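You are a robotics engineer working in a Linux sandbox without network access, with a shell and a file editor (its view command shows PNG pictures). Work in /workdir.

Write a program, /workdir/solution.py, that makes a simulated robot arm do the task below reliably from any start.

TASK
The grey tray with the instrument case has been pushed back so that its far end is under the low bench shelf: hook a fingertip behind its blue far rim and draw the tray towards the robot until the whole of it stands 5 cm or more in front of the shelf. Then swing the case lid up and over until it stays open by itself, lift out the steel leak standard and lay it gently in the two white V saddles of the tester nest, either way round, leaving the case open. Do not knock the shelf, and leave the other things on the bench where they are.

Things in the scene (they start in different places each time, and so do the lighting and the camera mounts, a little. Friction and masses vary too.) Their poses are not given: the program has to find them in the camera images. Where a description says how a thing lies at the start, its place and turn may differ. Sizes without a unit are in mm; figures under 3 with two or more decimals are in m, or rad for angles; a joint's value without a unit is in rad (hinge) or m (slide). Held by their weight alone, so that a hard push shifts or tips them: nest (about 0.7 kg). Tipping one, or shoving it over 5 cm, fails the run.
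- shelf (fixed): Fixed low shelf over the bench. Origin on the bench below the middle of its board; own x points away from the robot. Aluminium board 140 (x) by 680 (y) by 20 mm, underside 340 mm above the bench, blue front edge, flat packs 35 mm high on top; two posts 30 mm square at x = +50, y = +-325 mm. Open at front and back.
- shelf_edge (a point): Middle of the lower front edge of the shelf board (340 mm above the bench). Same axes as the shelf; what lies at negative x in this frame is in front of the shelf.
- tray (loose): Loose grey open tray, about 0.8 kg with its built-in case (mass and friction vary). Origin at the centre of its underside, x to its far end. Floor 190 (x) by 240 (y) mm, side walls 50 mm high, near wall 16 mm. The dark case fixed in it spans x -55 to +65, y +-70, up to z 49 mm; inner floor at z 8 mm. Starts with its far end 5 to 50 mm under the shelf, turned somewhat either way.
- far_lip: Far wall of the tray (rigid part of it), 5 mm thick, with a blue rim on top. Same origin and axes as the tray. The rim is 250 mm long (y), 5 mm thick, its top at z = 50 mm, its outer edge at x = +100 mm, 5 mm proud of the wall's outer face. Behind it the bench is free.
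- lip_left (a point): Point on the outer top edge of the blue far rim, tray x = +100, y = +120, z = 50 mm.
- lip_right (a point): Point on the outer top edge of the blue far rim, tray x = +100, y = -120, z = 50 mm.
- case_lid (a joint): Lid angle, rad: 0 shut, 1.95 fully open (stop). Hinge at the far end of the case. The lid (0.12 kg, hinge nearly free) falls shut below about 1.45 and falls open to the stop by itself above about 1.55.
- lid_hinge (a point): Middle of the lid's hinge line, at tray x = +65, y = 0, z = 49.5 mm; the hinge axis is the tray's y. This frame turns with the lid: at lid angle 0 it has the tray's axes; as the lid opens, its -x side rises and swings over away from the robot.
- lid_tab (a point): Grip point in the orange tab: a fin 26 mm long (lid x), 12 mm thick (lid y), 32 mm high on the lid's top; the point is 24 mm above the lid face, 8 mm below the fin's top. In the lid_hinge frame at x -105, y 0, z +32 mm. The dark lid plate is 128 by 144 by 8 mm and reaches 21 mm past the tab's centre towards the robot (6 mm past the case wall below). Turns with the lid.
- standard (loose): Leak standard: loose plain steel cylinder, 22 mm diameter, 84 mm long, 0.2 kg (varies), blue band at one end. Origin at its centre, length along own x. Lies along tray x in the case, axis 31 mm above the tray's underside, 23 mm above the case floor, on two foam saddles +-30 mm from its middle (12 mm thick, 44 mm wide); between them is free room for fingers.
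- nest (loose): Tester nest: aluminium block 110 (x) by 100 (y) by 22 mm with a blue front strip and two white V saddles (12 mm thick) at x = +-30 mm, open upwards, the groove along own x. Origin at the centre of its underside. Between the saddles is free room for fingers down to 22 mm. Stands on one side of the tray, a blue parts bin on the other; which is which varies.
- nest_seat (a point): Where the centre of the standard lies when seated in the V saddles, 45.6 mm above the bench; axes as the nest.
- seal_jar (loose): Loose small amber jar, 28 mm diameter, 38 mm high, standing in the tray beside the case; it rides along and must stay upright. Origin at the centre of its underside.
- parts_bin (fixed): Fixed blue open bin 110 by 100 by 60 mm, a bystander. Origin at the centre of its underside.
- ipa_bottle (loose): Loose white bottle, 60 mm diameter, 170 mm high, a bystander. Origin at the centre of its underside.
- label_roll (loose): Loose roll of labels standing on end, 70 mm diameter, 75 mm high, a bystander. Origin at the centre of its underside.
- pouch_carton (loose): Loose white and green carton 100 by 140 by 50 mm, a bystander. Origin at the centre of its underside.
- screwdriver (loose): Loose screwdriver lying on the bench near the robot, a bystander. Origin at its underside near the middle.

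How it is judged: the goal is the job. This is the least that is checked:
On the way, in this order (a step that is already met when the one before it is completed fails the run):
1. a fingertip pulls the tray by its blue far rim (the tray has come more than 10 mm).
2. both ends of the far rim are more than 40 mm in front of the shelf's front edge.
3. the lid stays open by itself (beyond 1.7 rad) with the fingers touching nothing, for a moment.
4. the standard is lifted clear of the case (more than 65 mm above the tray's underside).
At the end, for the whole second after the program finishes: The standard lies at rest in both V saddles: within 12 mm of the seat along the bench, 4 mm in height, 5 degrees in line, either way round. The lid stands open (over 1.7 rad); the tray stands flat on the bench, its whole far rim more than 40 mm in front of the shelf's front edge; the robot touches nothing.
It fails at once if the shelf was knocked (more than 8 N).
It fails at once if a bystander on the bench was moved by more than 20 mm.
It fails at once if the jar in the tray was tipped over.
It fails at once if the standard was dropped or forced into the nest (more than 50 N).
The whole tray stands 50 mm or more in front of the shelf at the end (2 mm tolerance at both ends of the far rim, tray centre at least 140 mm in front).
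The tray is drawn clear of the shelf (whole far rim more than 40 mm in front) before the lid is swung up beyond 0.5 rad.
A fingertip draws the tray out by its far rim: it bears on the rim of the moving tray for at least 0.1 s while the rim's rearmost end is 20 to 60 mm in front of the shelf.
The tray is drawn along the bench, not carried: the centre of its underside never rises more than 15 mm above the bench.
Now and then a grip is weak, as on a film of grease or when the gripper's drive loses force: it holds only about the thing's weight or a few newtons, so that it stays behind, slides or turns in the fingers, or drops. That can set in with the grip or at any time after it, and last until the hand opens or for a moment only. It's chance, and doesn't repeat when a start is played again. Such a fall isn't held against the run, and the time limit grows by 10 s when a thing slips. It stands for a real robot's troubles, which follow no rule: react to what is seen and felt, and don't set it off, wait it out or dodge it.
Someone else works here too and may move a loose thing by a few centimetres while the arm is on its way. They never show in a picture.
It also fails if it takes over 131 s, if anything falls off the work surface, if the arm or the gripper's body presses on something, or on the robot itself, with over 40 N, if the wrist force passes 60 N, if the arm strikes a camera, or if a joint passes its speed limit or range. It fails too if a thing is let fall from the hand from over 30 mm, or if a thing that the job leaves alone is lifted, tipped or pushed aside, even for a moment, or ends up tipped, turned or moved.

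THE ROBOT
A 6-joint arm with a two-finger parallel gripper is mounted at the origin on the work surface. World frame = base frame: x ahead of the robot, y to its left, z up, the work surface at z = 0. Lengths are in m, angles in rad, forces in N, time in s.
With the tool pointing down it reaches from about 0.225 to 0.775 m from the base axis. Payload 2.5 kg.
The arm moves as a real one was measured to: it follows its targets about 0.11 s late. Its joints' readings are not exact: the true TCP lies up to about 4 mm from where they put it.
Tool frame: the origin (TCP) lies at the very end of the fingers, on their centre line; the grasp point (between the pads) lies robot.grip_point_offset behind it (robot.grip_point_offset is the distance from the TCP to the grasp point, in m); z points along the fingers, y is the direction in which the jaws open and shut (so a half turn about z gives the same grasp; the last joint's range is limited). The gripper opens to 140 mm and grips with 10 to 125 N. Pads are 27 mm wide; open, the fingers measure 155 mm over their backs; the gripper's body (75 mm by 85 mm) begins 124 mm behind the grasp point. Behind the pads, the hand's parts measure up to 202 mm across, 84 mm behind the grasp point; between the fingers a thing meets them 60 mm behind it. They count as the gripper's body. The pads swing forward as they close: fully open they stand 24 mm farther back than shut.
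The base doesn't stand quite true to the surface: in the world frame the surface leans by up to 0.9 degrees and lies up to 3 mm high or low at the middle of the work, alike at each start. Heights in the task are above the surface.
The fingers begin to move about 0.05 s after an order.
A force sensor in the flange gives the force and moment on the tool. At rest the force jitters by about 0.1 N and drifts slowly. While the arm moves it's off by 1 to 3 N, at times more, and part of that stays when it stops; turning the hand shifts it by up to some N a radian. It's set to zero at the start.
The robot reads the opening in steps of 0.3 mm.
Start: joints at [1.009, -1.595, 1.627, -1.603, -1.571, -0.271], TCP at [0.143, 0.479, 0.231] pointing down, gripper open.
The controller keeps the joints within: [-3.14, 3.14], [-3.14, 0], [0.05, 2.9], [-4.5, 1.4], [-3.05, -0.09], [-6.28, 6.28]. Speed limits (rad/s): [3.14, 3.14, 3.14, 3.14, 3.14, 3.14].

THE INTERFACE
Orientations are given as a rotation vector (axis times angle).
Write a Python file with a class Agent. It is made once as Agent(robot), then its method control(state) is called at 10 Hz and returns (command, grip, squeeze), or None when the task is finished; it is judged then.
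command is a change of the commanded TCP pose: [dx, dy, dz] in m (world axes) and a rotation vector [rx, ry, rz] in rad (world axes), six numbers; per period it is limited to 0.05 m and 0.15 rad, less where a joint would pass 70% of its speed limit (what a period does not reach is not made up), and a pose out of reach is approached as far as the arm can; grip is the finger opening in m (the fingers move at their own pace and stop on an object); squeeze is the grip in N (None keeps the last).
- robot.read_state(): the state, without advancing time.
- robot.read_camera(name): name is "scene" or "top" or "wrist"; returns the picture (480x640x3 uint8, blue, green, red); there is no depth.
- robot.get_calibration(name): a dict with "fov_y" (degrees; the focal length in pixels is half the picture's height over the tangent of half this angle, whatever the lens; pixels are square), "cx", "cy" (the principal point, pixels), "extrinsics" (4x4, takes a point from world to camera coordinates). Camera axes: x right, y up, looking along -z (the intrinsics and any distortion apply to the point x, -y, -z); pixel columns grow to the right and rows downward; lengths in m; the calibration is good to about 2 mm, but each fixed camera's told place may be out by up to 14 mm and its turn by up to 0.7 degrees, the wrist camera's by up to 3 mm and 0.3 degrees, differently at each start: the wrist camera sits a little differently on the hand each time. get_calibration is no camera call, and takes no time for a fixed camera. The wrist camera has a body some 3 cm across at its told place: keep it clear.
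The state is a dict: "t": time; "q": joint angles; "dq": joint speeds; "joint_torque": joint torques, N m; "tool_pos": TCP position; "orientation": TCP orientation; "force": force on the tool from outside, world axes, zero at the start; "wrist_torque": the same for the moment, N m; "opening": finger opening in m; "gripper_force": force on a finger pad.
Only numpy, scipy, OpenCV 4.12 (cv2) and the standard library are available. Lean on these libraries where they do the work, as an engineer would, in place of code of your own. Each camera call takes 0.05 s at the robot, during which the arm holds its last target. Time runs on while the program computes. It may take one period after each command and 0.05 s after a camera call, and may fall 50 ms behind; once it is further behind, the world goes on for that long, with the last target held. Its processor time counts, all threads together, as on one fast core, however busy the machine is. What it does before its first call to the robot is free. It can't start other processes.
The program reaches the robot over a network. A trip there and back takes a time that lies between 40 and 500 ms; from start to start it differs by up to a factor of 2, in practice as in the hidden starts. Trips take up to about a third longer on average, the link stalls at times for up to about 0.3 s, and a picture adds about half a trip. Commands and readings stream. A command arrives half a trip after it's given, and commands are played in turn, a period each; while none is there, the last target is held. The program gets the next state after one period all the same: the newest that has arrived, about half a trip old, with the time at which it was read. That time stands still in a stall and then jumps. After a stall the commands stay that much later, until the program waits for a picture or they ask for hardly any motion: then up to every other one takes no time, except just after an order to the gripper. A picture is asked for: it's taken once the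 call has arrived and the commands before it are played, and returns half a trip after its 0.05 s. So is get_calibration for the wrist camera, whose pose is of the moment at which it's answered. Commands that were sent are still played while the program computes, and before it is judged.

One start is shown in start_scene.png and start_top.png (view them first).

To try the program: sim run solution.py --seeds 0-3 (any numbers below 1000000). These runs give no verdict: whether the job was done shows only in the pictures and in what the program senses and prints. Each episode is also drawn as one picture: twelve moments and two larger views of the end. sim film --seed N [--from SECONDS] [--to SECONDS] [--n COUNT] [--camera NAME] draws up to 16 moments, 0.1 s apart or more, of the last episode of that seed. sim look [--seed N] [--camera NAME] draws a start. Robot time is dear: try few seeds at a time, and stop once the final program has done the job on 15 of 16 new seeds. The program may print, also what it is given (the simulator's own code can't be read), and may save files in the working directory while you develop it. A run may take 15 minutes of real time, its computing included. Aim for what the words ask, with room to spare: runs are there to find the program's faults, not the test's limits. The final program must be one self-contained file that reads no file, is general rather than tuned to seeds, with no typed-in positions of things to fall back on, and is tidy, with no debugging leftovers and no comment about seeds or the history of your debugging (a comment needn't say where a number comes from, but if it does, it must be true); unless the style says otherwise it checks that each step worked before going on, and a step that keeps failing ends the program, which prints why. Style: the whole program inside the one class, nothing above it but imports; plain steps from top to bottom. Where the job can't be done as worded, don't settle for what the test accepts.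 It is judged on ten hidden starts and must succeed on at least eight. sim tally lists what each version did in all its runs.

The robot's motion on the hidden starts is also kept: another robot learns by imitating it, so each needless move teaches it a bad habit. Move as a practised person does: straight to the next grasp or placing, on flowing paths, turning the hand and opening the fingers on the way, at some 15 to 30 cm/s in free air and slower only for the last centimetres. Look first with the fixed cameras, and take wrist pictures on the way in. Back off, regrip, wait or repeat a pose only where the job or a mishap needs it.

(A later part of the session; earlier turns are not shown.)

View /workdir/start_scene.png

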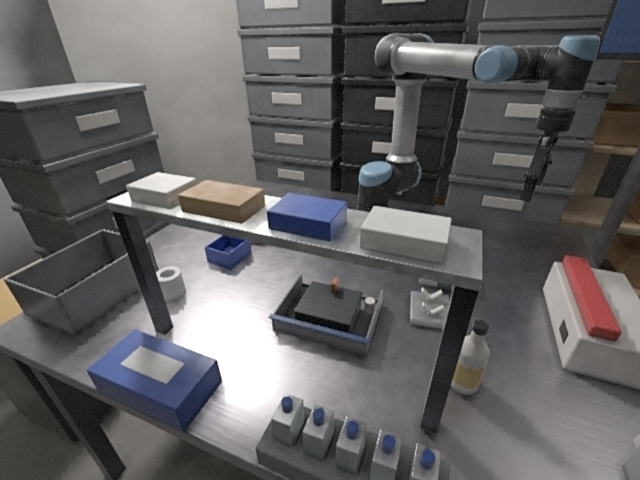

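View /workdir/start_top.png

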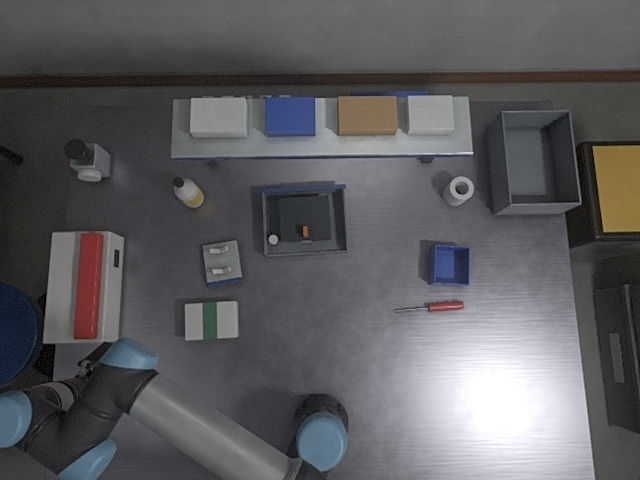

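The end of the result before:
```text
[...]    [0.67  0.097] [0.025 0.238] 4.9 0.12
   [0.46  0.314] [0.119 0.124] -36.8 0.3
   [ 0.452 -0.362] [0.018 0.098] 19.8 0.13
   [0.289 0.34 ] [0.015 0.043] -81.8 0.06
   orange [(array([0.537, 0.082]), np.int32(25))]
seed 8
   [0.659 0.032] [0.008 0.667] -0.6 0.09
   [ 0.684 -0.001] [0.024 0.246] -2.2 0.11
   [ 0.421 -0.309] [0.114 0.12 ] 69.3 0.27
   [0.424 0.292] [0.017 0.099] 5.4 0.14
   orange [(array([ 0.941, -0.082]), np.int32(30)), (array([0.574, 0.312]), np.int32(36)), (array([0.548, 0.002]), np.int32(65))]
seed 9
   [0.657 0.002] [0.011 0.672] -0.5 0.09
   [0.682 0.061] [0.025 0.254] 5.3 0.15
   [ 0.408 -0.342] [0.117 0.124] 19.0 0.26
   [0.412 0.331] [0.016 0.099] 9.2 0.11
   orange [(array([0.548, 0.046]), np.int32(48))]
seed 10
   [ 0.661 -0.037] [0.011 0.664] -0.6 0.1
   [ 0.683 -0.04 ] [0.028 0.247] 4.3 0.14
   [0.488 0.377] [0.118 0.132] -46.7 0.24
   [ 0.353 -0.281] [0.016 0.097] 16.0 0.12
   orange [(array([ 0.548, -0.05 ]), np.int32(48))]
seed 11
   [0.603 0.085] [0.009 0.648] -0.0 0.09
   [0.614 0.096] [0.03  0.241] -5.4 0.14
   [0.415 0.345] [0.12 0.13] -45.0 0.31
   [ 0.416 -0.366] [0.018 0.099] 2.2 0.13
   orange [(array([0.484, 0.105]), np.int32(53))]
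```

```bash
cd /workdir; cat > explore.py <<'E'
import cv2
import numpy as np
from scipy.spatial.transform import Rotation

class Agent:
    def __init__(self, robot):
        self.robot = robot
        self.steps = self.job()
        self.grip, self.squeeze = 0.14, 20
    def control(self, state):
        self.state = state
        return next(self.steps, None)
    def rot(self, p):
        return Rotation.from_euler('ZY', [p[3], np.pi - p[4]])
    def send(self, p):
        d = np.r_[p[:3]-self.target[:3], (self.rot(p)*self.rot(self.target).inv()).as_rotvec()]
        self.target = p
        return d, self.grip, self.squeeze
    def hold(self, s):
        for _ in range(round(s*10)): yield self.send(self.target)
    def move(self, *legs):
        P=[self.target];T=[0]
        for p,v in legs:
            d=p-P[-1]
            T.append(T[-1]+max(np.linalg.norm(d[:3])/v, np.linalg.norm(d[3:])/0.9,1e-3));P.append(p)
        t=np.arange(-0.3,T[-1]+0.4,0.1)
        w=np.array([1,2,2,1])/6
        path=np.column_stack([np.convolve(np.interp(t,T,c),w,'valid') for c in np.array(P).T])
        for p in path[1:]: yield self.send(p)
    def at(self,f,x,y,z,tilt=0):
        c,s=np.cos(f[3]),np.sin(f[3])
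        return np.array([f[0]+c*x-s*y,f[1]+s*x+c*y,f[2]+z,f[3],tilt])
    def hand(self,st):
        H=np.eye(4);H[:3,:3]=Rotation.from_rotvec(st['orientation']).as_matrix();H[:3,3]=st['tool_pos'];return H
    def look(self,name):
        im=self.robot.read_camera(name)
        if name=='wrist':
            a=self.robot.read_state();b=self.robot.read_state()
            c=self.robot.get_calibration(name)
            print('t',self.state['t'],a['t'],b['t'],'err',(a['tool_pos']-self.target[:3]).round(4), (np.linalg.inv(self.hand(a))@np.linalg.inv(c['extrinsics']))[:3,3].round(4))
        else: c=self.robot.get_calibration(name)
        f=240/np.tan(np.radians(c['fov_y'])/2)
        return dict(image=im,pose=np.linalg.inv(c['extrinsics'])@np.diag([1,-1,-1,1]),f=f,centre=np.array([c['cx'],c['cy']]))
    def back(self,v,px,z):
        d=np.c_[(px-v['centre'])/v['f'],np.ones(len(px))]@v['pose'][:3,:3].T
        return v['pose'][:3,3]+d*((z-v['pose'][2,3])/d[:,2:])
    def bar(self,v,z,L,th):
        f=cv2.GaussianBlur(v['image'].astype(np.float32),(0,0),0.7)
        b=(f[...,0]-f[...,2])/(f[...,0]+f[...,2]+20);b-=np.median(b)
        n,lab,st,_=cv2.connectedComponentsWithStats((b>th).astype(np.uint8))
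        best=(1,None)
        for k in range(1,n):
            if st[k,4]<40: continue
            P=self.back(v,np.argwhere(lab==k)[:,::-1],z)[:,:2];m=P.mean(0);w,e=np.linalg.eigh(np.cov(P.T));w=np.sqrt(12*w)
            y=np.arctan(e[1,0]/e[0,0])
            if w[0]<0.04 and abs(y)<.6 and .3<m[0]<.73 and abs(m[1])<.5 and abs(w[1]-L)<best[0]: best=(abs(w[1]-L),np.r_[m,0,y])
        print('bar',L,best)
        return best[1]
    def job(self):
        H=self.hand(self.state)
        self.target=np.r_[H[:3,3],np.arctan2(-H[1,0],-H[0,0]),0]
        at=self.at
        v=self.look('top')
        tray=at(self.bar(v,.048,.25,.055),-.095,0,0)[:4]
        nest=at(self.bar(v,.015,.10,.055),.055,0,0)[:4]
        shelf=self.bar(v,.35,.68,.055)
        self.grip=.07;T=.61
        yield from self.move((at(tray,.05,0,.135,T),.25))
        v=self.look('wrist')
        tray=at(self.bar(v,.048,.25,.12),-.095,0,0)[:4]
        end=np.array([shelf[0]-.225,tray[1],0,0])
        yield from self.move((at(tray,.125,0,.07,T),.15),(at(tray,.136,0,.036,T),.06),(at(tray,.122,0,.036,T),.05),(at(end,.122,0,.041,T),.12))
        tray=end
        self.look('wrist')
        self.grip=.05
        yield from self.move((at(tray,.120,0,.085,T),.15),(at(tray,.06,0,.13,.4),.2),(at(tray,-.04,0,.135),.2))
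        self.look('wrist');self.look('top')
        def arc(a): return at(tray,.065-.105*np.cos(a)+.030*np.sin(a),0,.0495+.105*np.sin(a)+.030*np.cos(a)-.011)
        yield from self.move((arc(0),.1))
        self.grip,self.squeeze=0,10
        yield from self.hold(.8)
        self.look('wrist')
        yield from self.move(*[(arc(a),.11) for a in np.linspace(.1,1.78,12)])
        self.look('wrist')
        self.grip=.055
        yield from self.hold(.4)
        yield from self.move((at(tray,.115,0,.2),.15),(at(tray,.06,0,.205),.2),(at(tray,.02,0,.17),.2),(at(tray,.005,0,.1),.2))
        self.look('wrist');self.look('top');self.look('scene')
        yield from self.move((at(tray,.005,0,.045),.15),(at(tray,.005,0,.018),.06))
        self.grip,self.squeeze=0,25
        yield from self.hold(.7)
        self.look('wrist')
        yield from self.move((at(tray,.005,0,.13),.15),(at(nest,0,0,.13),.25),(at(nest,0,0,.10),.15))
        self.look('wrist')
        yield from self.move((at(nest,0,0,.075),.15))
        self.look('wrist')
E
cat > wrap.py <<'E'

import pickle as _pk, os as _os, time as _tm
_Base = Agent
class Agent(_Base):
    def __init__(self, robot):
        self._log=[]; self._views=[]
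        super().__init__(robot)
    def look(self, name, *a, **k):
        v=super().look(name,*a,**k)
        self._views.append(dict(v,name=name,t=self.state['t'],target=self.target.copy()))
        return v
    def control(self, state):
        out=super().control(state)
        self._log.append(dict(state,target=self.target.copy(),grip=self.grip))
        with open('d/cur.log','ab') as f:
            _pk.dump(('s',self._log[-1]),f)
            while self._views: _pk.dump(('v',self._views.pop(0)),f)
        return out
E
cat > go.sh <<'E'
#!/bin/bash
p=$1; shift
cat $p wrap.py $EXTRA > dev.py
for s in "$@"; do rm -f d/cur.log; sim run dev.py --seeds $s | grep -v '^1 run'; mv d/cur.log d/${TAG:-r}$s.log; done
E
chmod +x go.sh
cat > lg.py <<'E'
import pickle,sys,cv2,numpy as np
np.set_printoptions(precision=4,suppress=True,linewidth=200)
def load(n):
    S=[];V=[]
    with open(f'd/{n}.log','rb') as f:
        while 1:
            try:k,x=pickle.load(f)
            except EOFError:break
            (S if k=='s' else V).append(x)
    return S,V
def sheet(ims,fn,c=3):
    ims=list(ims)
    while len(ims)%c: ims.append(ims[0]*0)
    cv2.imwrite(fn,np.vstack([np.hstack(ims[i:i+c]) for i in range(0,len(ims),c)]))
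if __name__=='__main__':
    S,V=load(sys.argv[1]);sheet([v['image'] for v in V],'pics/v.png')
    if len(sys.argv)>2:
        for s in S:
            if float(sys.argv[2])<=s['t']<=float(sys.argv[3]): print('%.2f'%s['t'],(s['tool_pos']*1e3).round(1),(s['target'][:3]*1e3).round(1),s['force'].round(1),'%.1f %.0f %.1f'%(s['opening']*1e3,s['grip']*1e3,s['gripper_force']))
E
./go.sh explore.py 0; python3 lg.py r0 0 100; ls pics
```

View /workdir/pics/v.png

```text
seed 0: ran (31.32 s)
  peaks (forces smoothed over 0.04 s; joint_speed as a share of its limit): {'wrist_N': 15.8, 'joint_speed': 0.47}
  printed:
    bar 0.25 (np.float64(0.0016076119806025524), array([0.65482416, 0.06190902, 0.        , 0.04074465]))
    bar 0.1 (np.float64(0.000701330702767955), array([ 0.39587221, -0.2673124 ,  0.        , -0.06395306]))
    bar 0.68 (np.float64(0.0281559108590147), array([ 0.63087905,  0.01560917,  0.        , -0.01269568]))
    t 3.2333 3.9583 3.9583 err [-0. -0. -0.] [ 0.0848 -0.0063 -0.2233]
    bar 0.25 (np.float64(0.00872053389104216), array([0.64614682, 0.06376859, 0.        , 0.05698174]))
    t 7.3667 8.1083 8.1083 err [ 0.0002 -0.      0.0002] [ 0.0848 -0.0062 -0.2234]
    t 9.9583 10.5833 10.5833 err [0.0002 0.     0.    ] [ 0.0848 -0.0062 -0.2234]
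    t 13.2667 13.95 13.95 err [ 0.0001 -0.      0.0001] [ 0.0848 -0.0062 -0.2234]
    t 16.4667 17.1 17.1 err [ 0.0012 -0.0003  0.0014] [ 0.0848 -0.0062 -0.2233]
    t 19.5083 20.2167 20.2167 err [-0.  0.  0.] [ 0.0848 -0.0062 -0.2233]
    t 23.675 24.45 24.45 err [ 0.0001 -0.      0.0001] [ 0.0848 -0.0062 -0.2234]
    t 27.325 28.1 28.1 err [-0.0001  0.0001 -0.0002] [ 0.0848 -0.0062 -0.2233]
    t 28.9083 29.5333 29.5333 err [-0.0002  0.0002 -0.0002] [ 0.0848 -0.0062 -0.2233]
seed 0 drawn, picture: /workdir/pics/film_13_0.png
0.00 [143.4 479.  231.2] [146.4 476.3 230.6] [0. 0. 0.] 140.0 70 0.0
0.47 [143.4 479.  231.2] [155.6 468.  228.7] [ 0.  -0.2 -0.3] 140.0 70 0.0
0.57 [143.4 479.  231.2] [170.9 454.3 225.5] [-0.1 -0.4 -0.1] 140.0 70 0.0
0.65 [143.4 479.  231.2] [189.3 437.7 221.7] [-0.  -0.   0.1] 140.0 70 0.0
0.75 [143.4 479.  231.2] [207.7 421.2 217.9] [0.2 0.1 0.4] 140.0 70 0.0
0.85 [144.1 478.3 231.1] [226.1 404.7 214.1] [-0.1 -0.1  0.2] 128.1 70 0.0
0.97 [148.4 474.5 230.2] [244.5 388.2 210.3] [-1.7  0.2 -1. ] 99.0 70 0.0
1.09 [161.4 462.9 227.5] [262.9 371.7 206.6] [-1.6  0.8 -0.2] 70.5 70 0.0
1.16 [171.8 453.8 225.4] [281.2 355.2 202.8] [-1.1  0.6 -0. ] 70.2 70 0.0
1.26 [189.5 438.  221.7] [299.6 338.7 199. ] [-1.7  0.5 -0.1] 69.8 70 0.0
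1.40 [215.4 414.8 216.3] [318.  322.2 195.2] [-1.8  2.4 -1.5] 69.8 70 0.0
1.50 [233.8 398.3 212.5] [336.4 305.7 191.4] [-2.   1.8 -0.9] 69.8 70 0.0
1.56 [244.5 388.6 210.3] [354.8 289.1 187.6] [-3.7  0.9 -0.8] 69.8 70 0.0
1.65 [261.4 373.5 206.9] [373.2 272.6 183.8] [-2.   1.5 -0.5] 69.8 70 0.0
1.73 [275.2 361.1 204. ] [391.6 256.1 180. ] [-2.6  1.1 -1.8] 69.8 70 0.0
1.82 [293.5 344.6 200.2] [409.9 239.6 176.2] [-3.1  0.1 -0.8] 69.8 70 0.0
1.99 [324.2 317.1 193.9] [428.3 223.1 172.4] [-3.7  0.1 -1.5] 69.8 70 0.0
2.09 [342.6 300.7 190.1] [446.7 206.6 168.6] [-4.3 -0.4 -2.1] 69.8 70 0.0
2.20 [362.5 282.8 185.9] [465.1 190.1 164.9] [-6.4 -1.  -1.5] 69.8 70 0.0
2.27 [374.8 271.8 183.4] [483.5 173.6 161.1] [-5.4 -0.6 -0.8] 69.8 70 0.0
2.37 [393.2 255.4 179.6] [501.9 157.1 157.3] [-5.9 -1.6 -2.8] 69.8 70 0.0
2.44 [407.  243.  176.7] [520.3 140.5 153.5] [-5.1 -0.6 -3.1] 69.8 70 0.0
2.54 [425.4 226.5 172.9] [538.6 124.  149.7] [-7.2 -2.2 -1.9] 69.8 70 0.0
2.68 [451.4 203.2 167.5] [557.  107.5 145.9] [-5.8 -2.8 -3.3] 69.8 70 0.0
2.74 [462.1 193.6 165.3] [575.4  91.  142.1] [-5.3 -1.4 -3.9] 69.8 70 0.0
2.90 [491.2 167.4 159.2] [591.9  76.2 138.7] [-4.9 -4.1 -2. ] 69.8 70 0.0
2.98 [505.  155.1 156.3] [603.4  65.9 136.3] [-5.3 -3.5 -2.7] 69.8 70 0.0
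3.04 [517.2 144.1 153.7] [608.7  61.1 135.2] [-5.8 -3.2 -1.2] 69.8 70 0.0
3.13 [534.  129.  150.2] [609.9  60.1 135. ] [-6.1 -4.5 -2.9] 69.8 70 0.0
3.23 [552.4 112.5 146.4] [611.6  60.2 133.3] [-5.  -5.3 -3.6] 69.8 70 0.0
4.39 [609.9  60.1 135. ] [617.   60.7 128. ] [-5.5 -5.8 -3.1] 69.8 70 0.0
4.43 [609.9  60.1 135. ] [625.9  61.4 119.3] [-5.7 -5.5 -3.1] 69.8 70 0.0
4.59 [609.9  60.1 135. ] [636.6  62.3 108.8] [-5.4 -5.5 -3.3] 69.8 70 0.0
4.67 [609.9  60.1 135. ] [647.3  63.1  98.3] [-5.7 -5.5 -3.5] 69.8 70 0.0
4.74 [610.1  60.2 134.8] [658.   64.   87.8] [-5.9 -5.9 -2.9] 69.8 70 0.0
4.87 [612.8  60.3 132.4] [667.5  64.8  78. ] [-5.9 -6.4 -2.7] 69.8 70 0.0
4.98 [619.8  60.9 125.7] [674.3  65.3  69.5] [-5.1 -6.2 -2.5] 69.8 70 0.0
5.08 [628.9  61.6 116.8] [678.2  65.6  62.7] [-5.5 -5.9 -3.5] 69.8 70 0.0
5.17 [637.2  62.3 108.4] [680.3  65.7  56.9] [-6.6 -7.5 -3. ] 69.8 70 0.0
5.24 [643.9  62.8 101.9] [682.2  65.8  51.1] [-5.1 -6.5 -3. ] 69.8 70 0.0
5.31 [650.8  63.4  95.1] [684.   65.9  45.4] [-3.9 -6.3 -4.6] 69.8 70 0.0
5.49 [667.5  64.7  77.6] [684.9  66.   40.5] [-5.1 -6.6 -2.7] 69.8 70 0.0
5.53 [670.6  65.   74. ] [683.7  65.9  37.4] [-4.7 -6.4 -3.2] 69.8 70 0.0
5.63 [675.9  65.4  66.3] [680.1  65.7  36.1] [-5.9 -5.4 -3.3] 69.8 70 0.0
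5.78 [680.2  65.7  56.9] [674.   65.4  36.1] [-5.1 -6.4 -2.7] 69.8 70 0.0
5.81 [680.7  65.7  55.5] [665.4  64.9  36.3] [-5.1 -5.1 -3.2] 69.8 70 0.0
5.90 [682.4  65.8  50.6] [654.6  64.4  36.6] [-5.3 -6.9 -2.4] 69.8 70 0.0
6.08 [684.4  65.9  41.3] [642.6  63.8  37.1] [-5.  -4.8 -3.9] 69.8 70 0.0
6.20 [682.9  65.8  37.6] [630.6  63.3  37.5] [-4.4 -5.8 -3.1] 69.8 70 0.0
6.23 [681.9  65.8  37. ] [618.6  62.7  37.9] [-4.8 -6.4 -3.3] 69.8 70 0.0
6.33 [677.3  65.5  36.2] [606.7  62.1  38.3] [-4.7 -5.8 -3. ] 69.8 70 0.0
6.50 [664.3  64.8  36.5] [594.7  61.6  38.7] [-3.4 -6.1 -3.7] 69.8 70 0.9
6.59 [654.6  64.3  36.8] [582.7  61.   39.1] [-2.8 -5.9 -4.1] 69.8 70 0.8
6.66 [646.8  64.   37.1] [570.7  60.4  39.5] [-1.5 -5.2 -3.5] 69.8 70 0.8
6.76 [634.9  63.4  37.5] [558.7  59.8  39.9] [-3.5 -5.9 -3.3] 69.8 70 0.8
6.88 [622.1  62.9  37.9] [546.8  59.3  40.3] [-3.3 -5.3 -3.2] 69.8 70 0.7
6.99 [610.7  62.3  38.4] [536.6  58.8  40.7] [-2.1 -5.8 -3.7] 69.8 70 0.8
7.11 [597.   61.6  38.8] [530.3  58.5  40.9] [-3.3 -4.8 -3.1] 69.8 70 0.8
7.21 [585.   61.   39.3] [528.   58.4  41. ] [-3.  -5.2 -3.7] 69.8 70 0.8
7.27 [578.   60.7  39.5] [527.9  58.4  41. ] [-3.3 -4.8 -3.7] 69.8 70 0.8
7.37 [566.   60.1  39.9] [527.8  58.4  43.5] [-2.5 -5.3 -3.4] 69.8 50 0.8
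8.56 [528.1  58.3  41.2] [527.4  58.4  51. ] [-2.1 -5.2 -3.2] 69.8 50 0.9
8.64 [528.1  58.3  41.2] [526.7  58.4  63.4] [-2.5 -5.4 -3.4] 69.8 50 0.9
8.74 [528.1  58.3  41.2] [523.1  58.4  77.9] [-2.5 -5.6 -3.3] 69.8 50 0.9
8.85 [528.   58.3  41.3] [514.5  58.4  91.3] [-3.6 -5.6 -2.7] 67.8 50 0.6
8.96 [527.8  58.4  42.7] [500.9  58.4 103.8] [-5.  -6.1 -3. ] 50.2 50 0.0
9.06 [527.7  58.4  43.9] [484.7  58.4 115.2] [-5.9 -6.  -4.3] 49.8 50 0.0
9.10 [527.5  58.4  45.6] [467.6  58.4 124.2] [-5.7 -5.8 -4.3] 49.8 50 0.0
9.20 [527.1  58.4  53.5] [449.2  58.4 129.6] [-5.  -6.5 -4.1] 49.8 50 0.0
9.35 [524.   58.3  72.6] [429.7  58.4 131.8] [-3.9 -5.6 -4.3] 49.8 50 0.0
9.45 [517.1  58.2  86.1] [409.7  58.4 132.8] [-4.9 -5.5 -2.8] 49.8 50 0.0
9.55 [505.6  58.2  98.9] [390.7  58.4 133.8] [-5.2 -5.5 -3.6] 49.8 50 0.0
9.66 [489.4  58.2 111.6] [376.1  58.4 134.5] [-4.8 -7.1 -1.8] 49.8 50 0.0
9.76 [472.7  58.2 121.1] [368.2  58.4 134.9] [-5.2 -5.8 -1.8] 49.8 50 0.0
9.87 [453.   58.2 127.8] [365.9  58.4 135. ] [-6.5 -5.8 -2.2] 49.8 50 0.0
9.96 [435.3  58.3 130.6] [365.9  58.4 133.3] [-7.1 -6.1 -2.2] 49.8 50 0.0
11.62 [365.9  58.4 135. ] [365.9  58.4 128.3] [-6.4 -5.2 -0.5] 49.8 50 0.0
11.72 [365.9  58.4 135. ] [365.9  58.4 120. ] [-6.4 -5.2 -0.2] 49.8 50 0.0
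11.82 [365.9  58.4 135. ] [365.9  58.4 110. ] [-6.  -5.2  0.1] 49.8 50 0.0
11.92 [365.9  58.4 135. ] [365.9  58.4 100. ] [-6.2 -5.4 -0.2] 49.8 50 0.0
12.02 [365.9  58.3 134.4] [365.9  58.4  90. ] [-6.3 -5.8 -0.6] 49.8 50 0.0
12.12 [365.9  58.3 131.3] [365.9  58.4  80.6] [-5.9 -5.9  0.3] 49.8 50 0.0
12.22 [366.   58.3 125.3] [365.9  58.4  73.4] [-6.6 -5.3  0.3] 49.8 50 0.0
12.32 [366.   58.3 118.4] [365.9  58.4  69.6] [-7.  -4.6  0.6] 49.8 50 0.0
12.43 [366.   58.3 109.2] [365.9  58.4  68.5] [-6.7 -5.  -0.6] 49.8 50 0.0
12.51 [366.   58.3 100.9] [365.9  58.4  68.5] [-6.2 -4.3 -0.4] 49.8 0 0.0
12.61 [365.9  58.3  91. ] [365.9  58.4  68.5] [-6.7 -4.8 -0. ] 49.8 0 0.0
12.70 [365.9  58.4  82.5] [365.9  58.4  68.5] [-6.6 -6.1 -0.4] 49.8 0 0.0
12.82 [365.8  58.4  73.8] [365.9  58.4  68.5] [-6.1 -5.5 -0.4] 49.8 0 0.0
12.93 [365.8  58.4  69.9] [365.9  58.4  68.5] [-6.7 -6.  -0.3] 49.8 0 0.0
13.03 [365.8  58.4  68.7] [365.9  58.4  68.5] [-6.2 -6.1  0. ] 44.1 0 0.0
13.11 [365.8  58.4  68.5] [365.9  58.4  68.5] [-6.  -5.8 -0. ] 25.8 0 0.0
13.18 [366.   58.4  68.6] [365.9  58.4  68.5] [-7.4 -6.   3.3] 11.5 0 13.5
13.27 [366.   58.3  68.6] [366.5  58.4  70.2] [-6.9 -5.9  2.7] 11.5 0 13.5
14.45 [366.   58.3  68.6] [368.5  58.4  75.4] [-7.2 -6.1  2.8] 11.5 0 13.5
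14.57 [366.   58.3  68.6] [372.2  58.4  83.7] [-6.9 -6.   3.1] 11.5 0 13.5
14.68 [366.   58.3  68.6] [377.3  58.4  93.4] [-6.9 -6.   2.6] 11.5 0 13.5
14.78 [366.   58.4  68.7] [383.3  58.4 102.5] [-5.8 -6.1 -1.1] 11.5 0 13.2
14.88 [366.3  58.4  70. ] [390.2  58.4 111. ] [-5.4 -6.9 -4.2] 11.5 0 13.0
14.98 [367.8  58.4  74.2] [397.9  58.4 118.8] [-7.9 -6.6 -4.2] 11.5 0 13.0
15.09 [370.9  58.3  81.2] [406.3  58.4 125.7] [-8.2 -6.  -2.1] 11.5 0 13.0
15.18 [373.5  58.3  86.5] [415.4  58.4 131.8] [-7.4 -7.  -3.4] 11.5 0 13.0
15.28 [378.6  58.3  95.3] [425.1  58.4 136.9] [-6.9 -7.3 -3.7] 11.5 0 13.0
15.37 [384.3  58.2 103.5] [435.2  58.4 141. ] [-7.1 -7.7 -3.9] 11.5 0 12.9
15.48 [392.5  58.2 113.2] [445.7  58.4 144. ] [-8.2 -7.  -1.9] 11.5 0 12.8
15.58 [398.1  58.2 118.8] [456.5  58.4 146. ] [-7.3 -8.  -3.6] 11.5 0 12.7
15.68 [405.5  58.3 124.8] [467.4  58.4 146.9] [-7.1 -6.4 -2.5] 11.5 0 12.7
15.77 [412.9  58.3 129.9] [478.3  58.4 146.7] [-8.4 -6.5 -1.8] 11.5 0 12.7
15.87 [422.3  58.3 135.3] [489.2  58.4 145.4] [-8.6 -5.3 -1.2] 11.5 0 12.7
15.88 [423.2  58.3 135.7] [499.8  58.4 143. ] [-8.7 -5.8 -0.9] 11.5 0 12.7
15.97 [433.2  58.4 140. ] [509.7  58.4 139.9] [-9.1 -5.1 -0.3] 11.5 0 12.8
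16.10 [446.3  58.4 143.9] [517.   58.4 137.1] [-9.  -5.7  2. ] 11.5 0 13.0
16.28 [466.4  58.3 147.1] [520.9  58.4 135.5] [-10.6  -6.4   9.5] 11.5 0 13.9
16.35 [473.9  58.2 147.4] [522.   58.4 135. ] [-10.2  -7.2  11.9] 11.5 0 14.3
16.47 [486.9  58.1 146.7] [522.   58.4 135. ] [-8.2 -6.9 14.3] 11.5 55 14.8
17.57 [523.2  58.  136.3] [522.   58.4 135. ] [-3.8 -8.1 13.8] 11.5 55 16.0
17.67 [523.3  58.  136.3] [522.   58.4 135. ] [-3.5 -8.2 13.9] 11.5 55 16.0
17.77 [523.3  58.  136.3] [522.   58.4 135. ] [-3.7 -8.  13.7] 11.5 55 16.0
17.87 [523.2  58.  136.3] [522.   58.4 137.5] [-3.5 -8.2 13.8] 11.5 55 16.0
17.91 [522.7  58.2 135.9] [521.9  58.4 145. ] [-6.2 -5.5 -0.7] 17.3 55 0.0
18.07 [522.   58.4 135. ] [521.6  58.4 157.5] [-6.1 -5.7  0.8] 54.2 55 0.0
18.18 [522.   58.4 135. ] [521.4  58.4 172.5] [-5.5 -5.9  0.2] 54.9 55 0.1
18.27 [522.   58.4 135. ] [518.9  58.4 186. ] [-5.9 -5.9 -0. ] 54.9 55 0.1
18.30 [522.   58.4 135.1] [511.   58.4 195.9] [-5.2 -6.2 -0. ] 54.9 55 0.1
18.38 [521.9  58.4 136.2] [496.6  58.4 201.4] [-6.  -5.8 -0. ] 54.9 55 0.1
18.56 [521.7  58.4 148.5] [478.5  58.4 201.7] [-7.7 -5.6 -0.2] 54.9 55 0.1
18.66 [521.6  58.3 161.3] [460.9  58.4 196.5] [-6.2 -5.3 -1.9] 54.9 55 0.1
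18.72 [521.4  58.3 169.3] [445.3  58.4 186. ] [-6.7 -5.7 -0.5] 54.9 55 0.0
18.81 [520.   58.3 180.8] [432.9  58.4 171.5] [-5.2 -4.2  1. ] 54.9 55 0.0
18.94 [512.3  58.3 193. ] [424.1  58.4 154.6] [-4.7 -5.5 -0.2] 54.9 55 0.0
19.05 [498.6  58.3 199.7] [418.6  58.4 135.9] [-5.1 -6.3  0.2] 54.9 55 0.0
19.16 [480.3  58.3 200.8] [414.8  58.4 118.5] [-7.4 -5.7  1. ] 54.9 55 0.0
19.26 [463.1  58.3 196.2] [412.3  58.4 106.5] [-7.6 -5.7  0.1] 54.9 55 0.0
19.36 [447.6  58.3 186.4] [411.1  58.4 101.1] [-7.7 -6.9 -1.8] 54.9 55 0.0
19.43 [438.8  58.3 177.5] [410.9  58.4 100. ] [-6.8 -5.2 -0.1] 54.9 55 0.0
19.51 [430.   58.3 164.5] [410.9  58.4  97.5] [-6.6 -6.1  0.4] 54.9 55 0.0
21.84 [410.9  58.4 100. ] [410.9  58.4  90. ] [-6.2 -4.9  0.2] 54.9 55 0.0
21.94 [410.9  58.4 100. ] [410.9  58.4  77.5] [-6.4 -4.9  0.1] 54.9 55 0.0
22.07 [410.9  58.4 100. ] [410.9  58.4  63. ] [-6.5 -5.   0. ] 54.9 55 0.0
22.15 [410.9  58.4 100. ] [410.9  58.4  50.5] [-6.8 -4.7  0.1] 54.9 55 0.0
22.15 [410.9  58.4 100. ] [410.9  58.4  41. ] [-6.8 -4.7  0.1] 54.9 55 0.0
22.27 [411.   58.3  98.3] [410.9  58.4  34. ] [-7.  -5.1  0.7] 54.9 55 0.0
22.38 [411.1  58.3  92.8] [410.9  58.4  28. ] [-6.4 -4.2  1.1] 54.9 55 0.0
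22.55 [410.6  58.4  78.6] [410.9  58.4  22.8] [-6.9 -5.9 -0.5] 54.9 55 0.0
22.65 [411.3  58.3  70.6] [410.9  58.4  19.5] [-7.2 -6.   0.7] 54.9 55 0.0
22.76 [411.   58.3  57. ] [410.9  58.4  18.2] [-7.2 -5.2  0.7] 54.9 55 0.0
22.88 [410.8  58.4  44.5] [410.9  58.4  18. ] [-6.2 -4.2 -0.6] 54.9 55 0.0
22.98 [410.8  58.4  36.6] [410.9  58.4  18. ] [-7.1 -5.9 -0.4] 54.9 0 0.0
23.07 [410.8  58.4  30.2] [410.9  58.4  18. ] [-6.7 -6.6  0.6] 54.9 0 0.0
23.16 [410.9  58.4  25.6] [410.9  58.4  18. ] [-7.1 -5.1 -0.5] 54.9 0 0.0
23.25 [410.8  58.4  21.7] [410.9  58.4  18. ] [-6.9 -5.3  0. ] 54.9 0 0.0
23.32 [410.8  58.4  19.8] [410.9  58.4  18. ] [-6.5 -5.1 -0.3] 54.9 0 0.0
23.39 [410.8  58.4  18.6] [410.9  58.4  18. ] [-6.8 -5.3 -0.7] 49.2 0 0.0
23.49 [410.8  58.4  18.1] [410.9  58.4  18. ] [-6.3 -4.9  0. ] 24.4 0 0.0
23.68 [411.   58.3  18.1] [410.9  58.4  20.5] [-7.2 -6.   3.1] 20.3 0 25.6
24.90 [411.   58.3  18.1] [410.9  58.4  28. ] [-6.9 -5.8  2.8] 20.3 0 25.6
24.95 [411.   58.3  18.1] [410.9  58.4  40.5] [-6.8 -5.9  2.7] 20.3 0 25.6
25.04 [411.   58.3  18.1] [410.9  58.4  55.5] [-7.1 -5.9  3. ] 20.3 0 25.6
25.18 [410.9  58.3  18.2] [410.9  58.4  70.5] [-6.1 -6.  -1.6] 20.3 0 25.3
25.28 [410.7  58.4  19.5] [410.9  58.4  85.5] [-6.7 -6.2 -1.9] 20.3 0 25.2
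25.39 [410.6  58.4  20.8] [410.9  58.4 100.5] [-6.5 -5.7 -3.6] 20.3 0 25.2
25.49 [410.5  58.4  26.5] [411.1  56.2 114.2] [-5.9 -5.1 -3.2] 20.3 0 25.2
25.55 [410.5  58.4  32.4] [412.2  47.6 124. ] [-6.4 -6.4 -3.6] 20.3 0 25.2
25.65 [410.7  58.4  45.4] [414.2  30.8 128.8] [-6.5 -5.6 -3.3] 20.3 0 25.2
25.78 [410.9  58.4  65.1] [417.    7.9 130. ] [-6.6 -4.8 -2.5] 20.3 0 25.2
25.78 [410.9  58.4  65.1] [420.  -16.9 130. ] [-6.6 -4.8 -2.5] 20.3 0 25.2
25.99 [410.9  58.2  96.3] [423.  -41.7 130. ] [-7.8 -5.2 -1.7] 20.3 0 25.2
26.09 [411.2  56.1 110.1] [426.  -66.6 130. ] [-6.8 -5.6 -2. ] 20.3 0 25.2
26.19 [412.1  49.7 120.5] [429.  -91.4 130. ] [-7.8 -4.3 -2.5] 20.3 0 25.2
26.28 [413.4  38.5 126. ] [ 432.  -116.2  130. ] [-7.4 -3.  -2.3] 20.3 0 25.2
26.38 [415.7  20.9 128.9] [ 435. -141.  130.] [-6.2 -6.4 -1.4] 20.3 0 25.2
26.43 [417.3   7.7 129.5] [ 438.  -165.8  130. ] [-6.3 -6.6 -2.5] 20.3 0 25.2
26.55 [420.7 -20.6 129.9] [ 441.  -190.7  130. ] [-6.4 -4.9 -3.2] 20.3 0 25.2
26.65 [423.7 -45.4 129.9] [ 444.1 -215.5  130. ] [-6.6 -4.2 -2.1] 20.3 0 25.2
26.77 [427.5 -76.4 129.9] [ 446.9 -239.2  129.3] [-7.5 -5.9 -2.8] 20.3 0 25.2
26.90 [ 431.2 -107.4  129.9] [ 449.2 -257.6  125.5] [-7.3 -5.  -3.1] 20.3 0 25.2
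26.92 [ 431.7 -111.5  129.9] [ 450.4 -267.8  117.3] [-6.7 -4.5 -3.3] 20.3 0 25.2
26.92 [ 431.7 -111.5  129.9] [ 450.8 -270.8  108. ] [-6.7 -4.5 -3.3] 20.3 0 25.2
27.18 [ 439.4 -175.6  129.9] [ 450.8 -270.8  101.8] [-7.2 -5.2 -1.9] 20.3 0 25.2
27.23 [ 441.  -188.   129.9] [ 450.8 -270.8  100. ] [-6.6 -5.2 -2.6] 20.3 0 25.2
27.32 [ 443.3 -209.2  129.8] [ 450.8 -270.8   97.5] [-5.7 -6.3 -3. ] 20.3 0 25.2
28.42 [ 450.6 -270.7   99.8] [ 450.8 -270.8   90.8] [-7.3 -4.9 -1.7] 20.3 0 25.2
28.42 [ 450.6 -270.7   99.8] [ 450.8 -270.8   82.5] [-7.3 -4.9 -1.7] 20.3 0 25.2
28.67 [ 450.6 -270.7   99.8] [ 450.8 -270.8   76.7] [-6.9 -5.1 -2.5] 20.3 0 25.2
28.77 [ 450.6 -270.7   99.8] [ 450.8 -270.8   75. ] [-7.1 -5.3 -2.1] 20.3 0 25.2
28.91 [ 450.7 -270.7   99.6] [ 450.8 -270.8   75. ] [-7.  -5.2 -1.5] 20.3 0 25.2
all_scene.png
all_top.png
all_wrist.png
film_13_0.png
v.png
z.png
```

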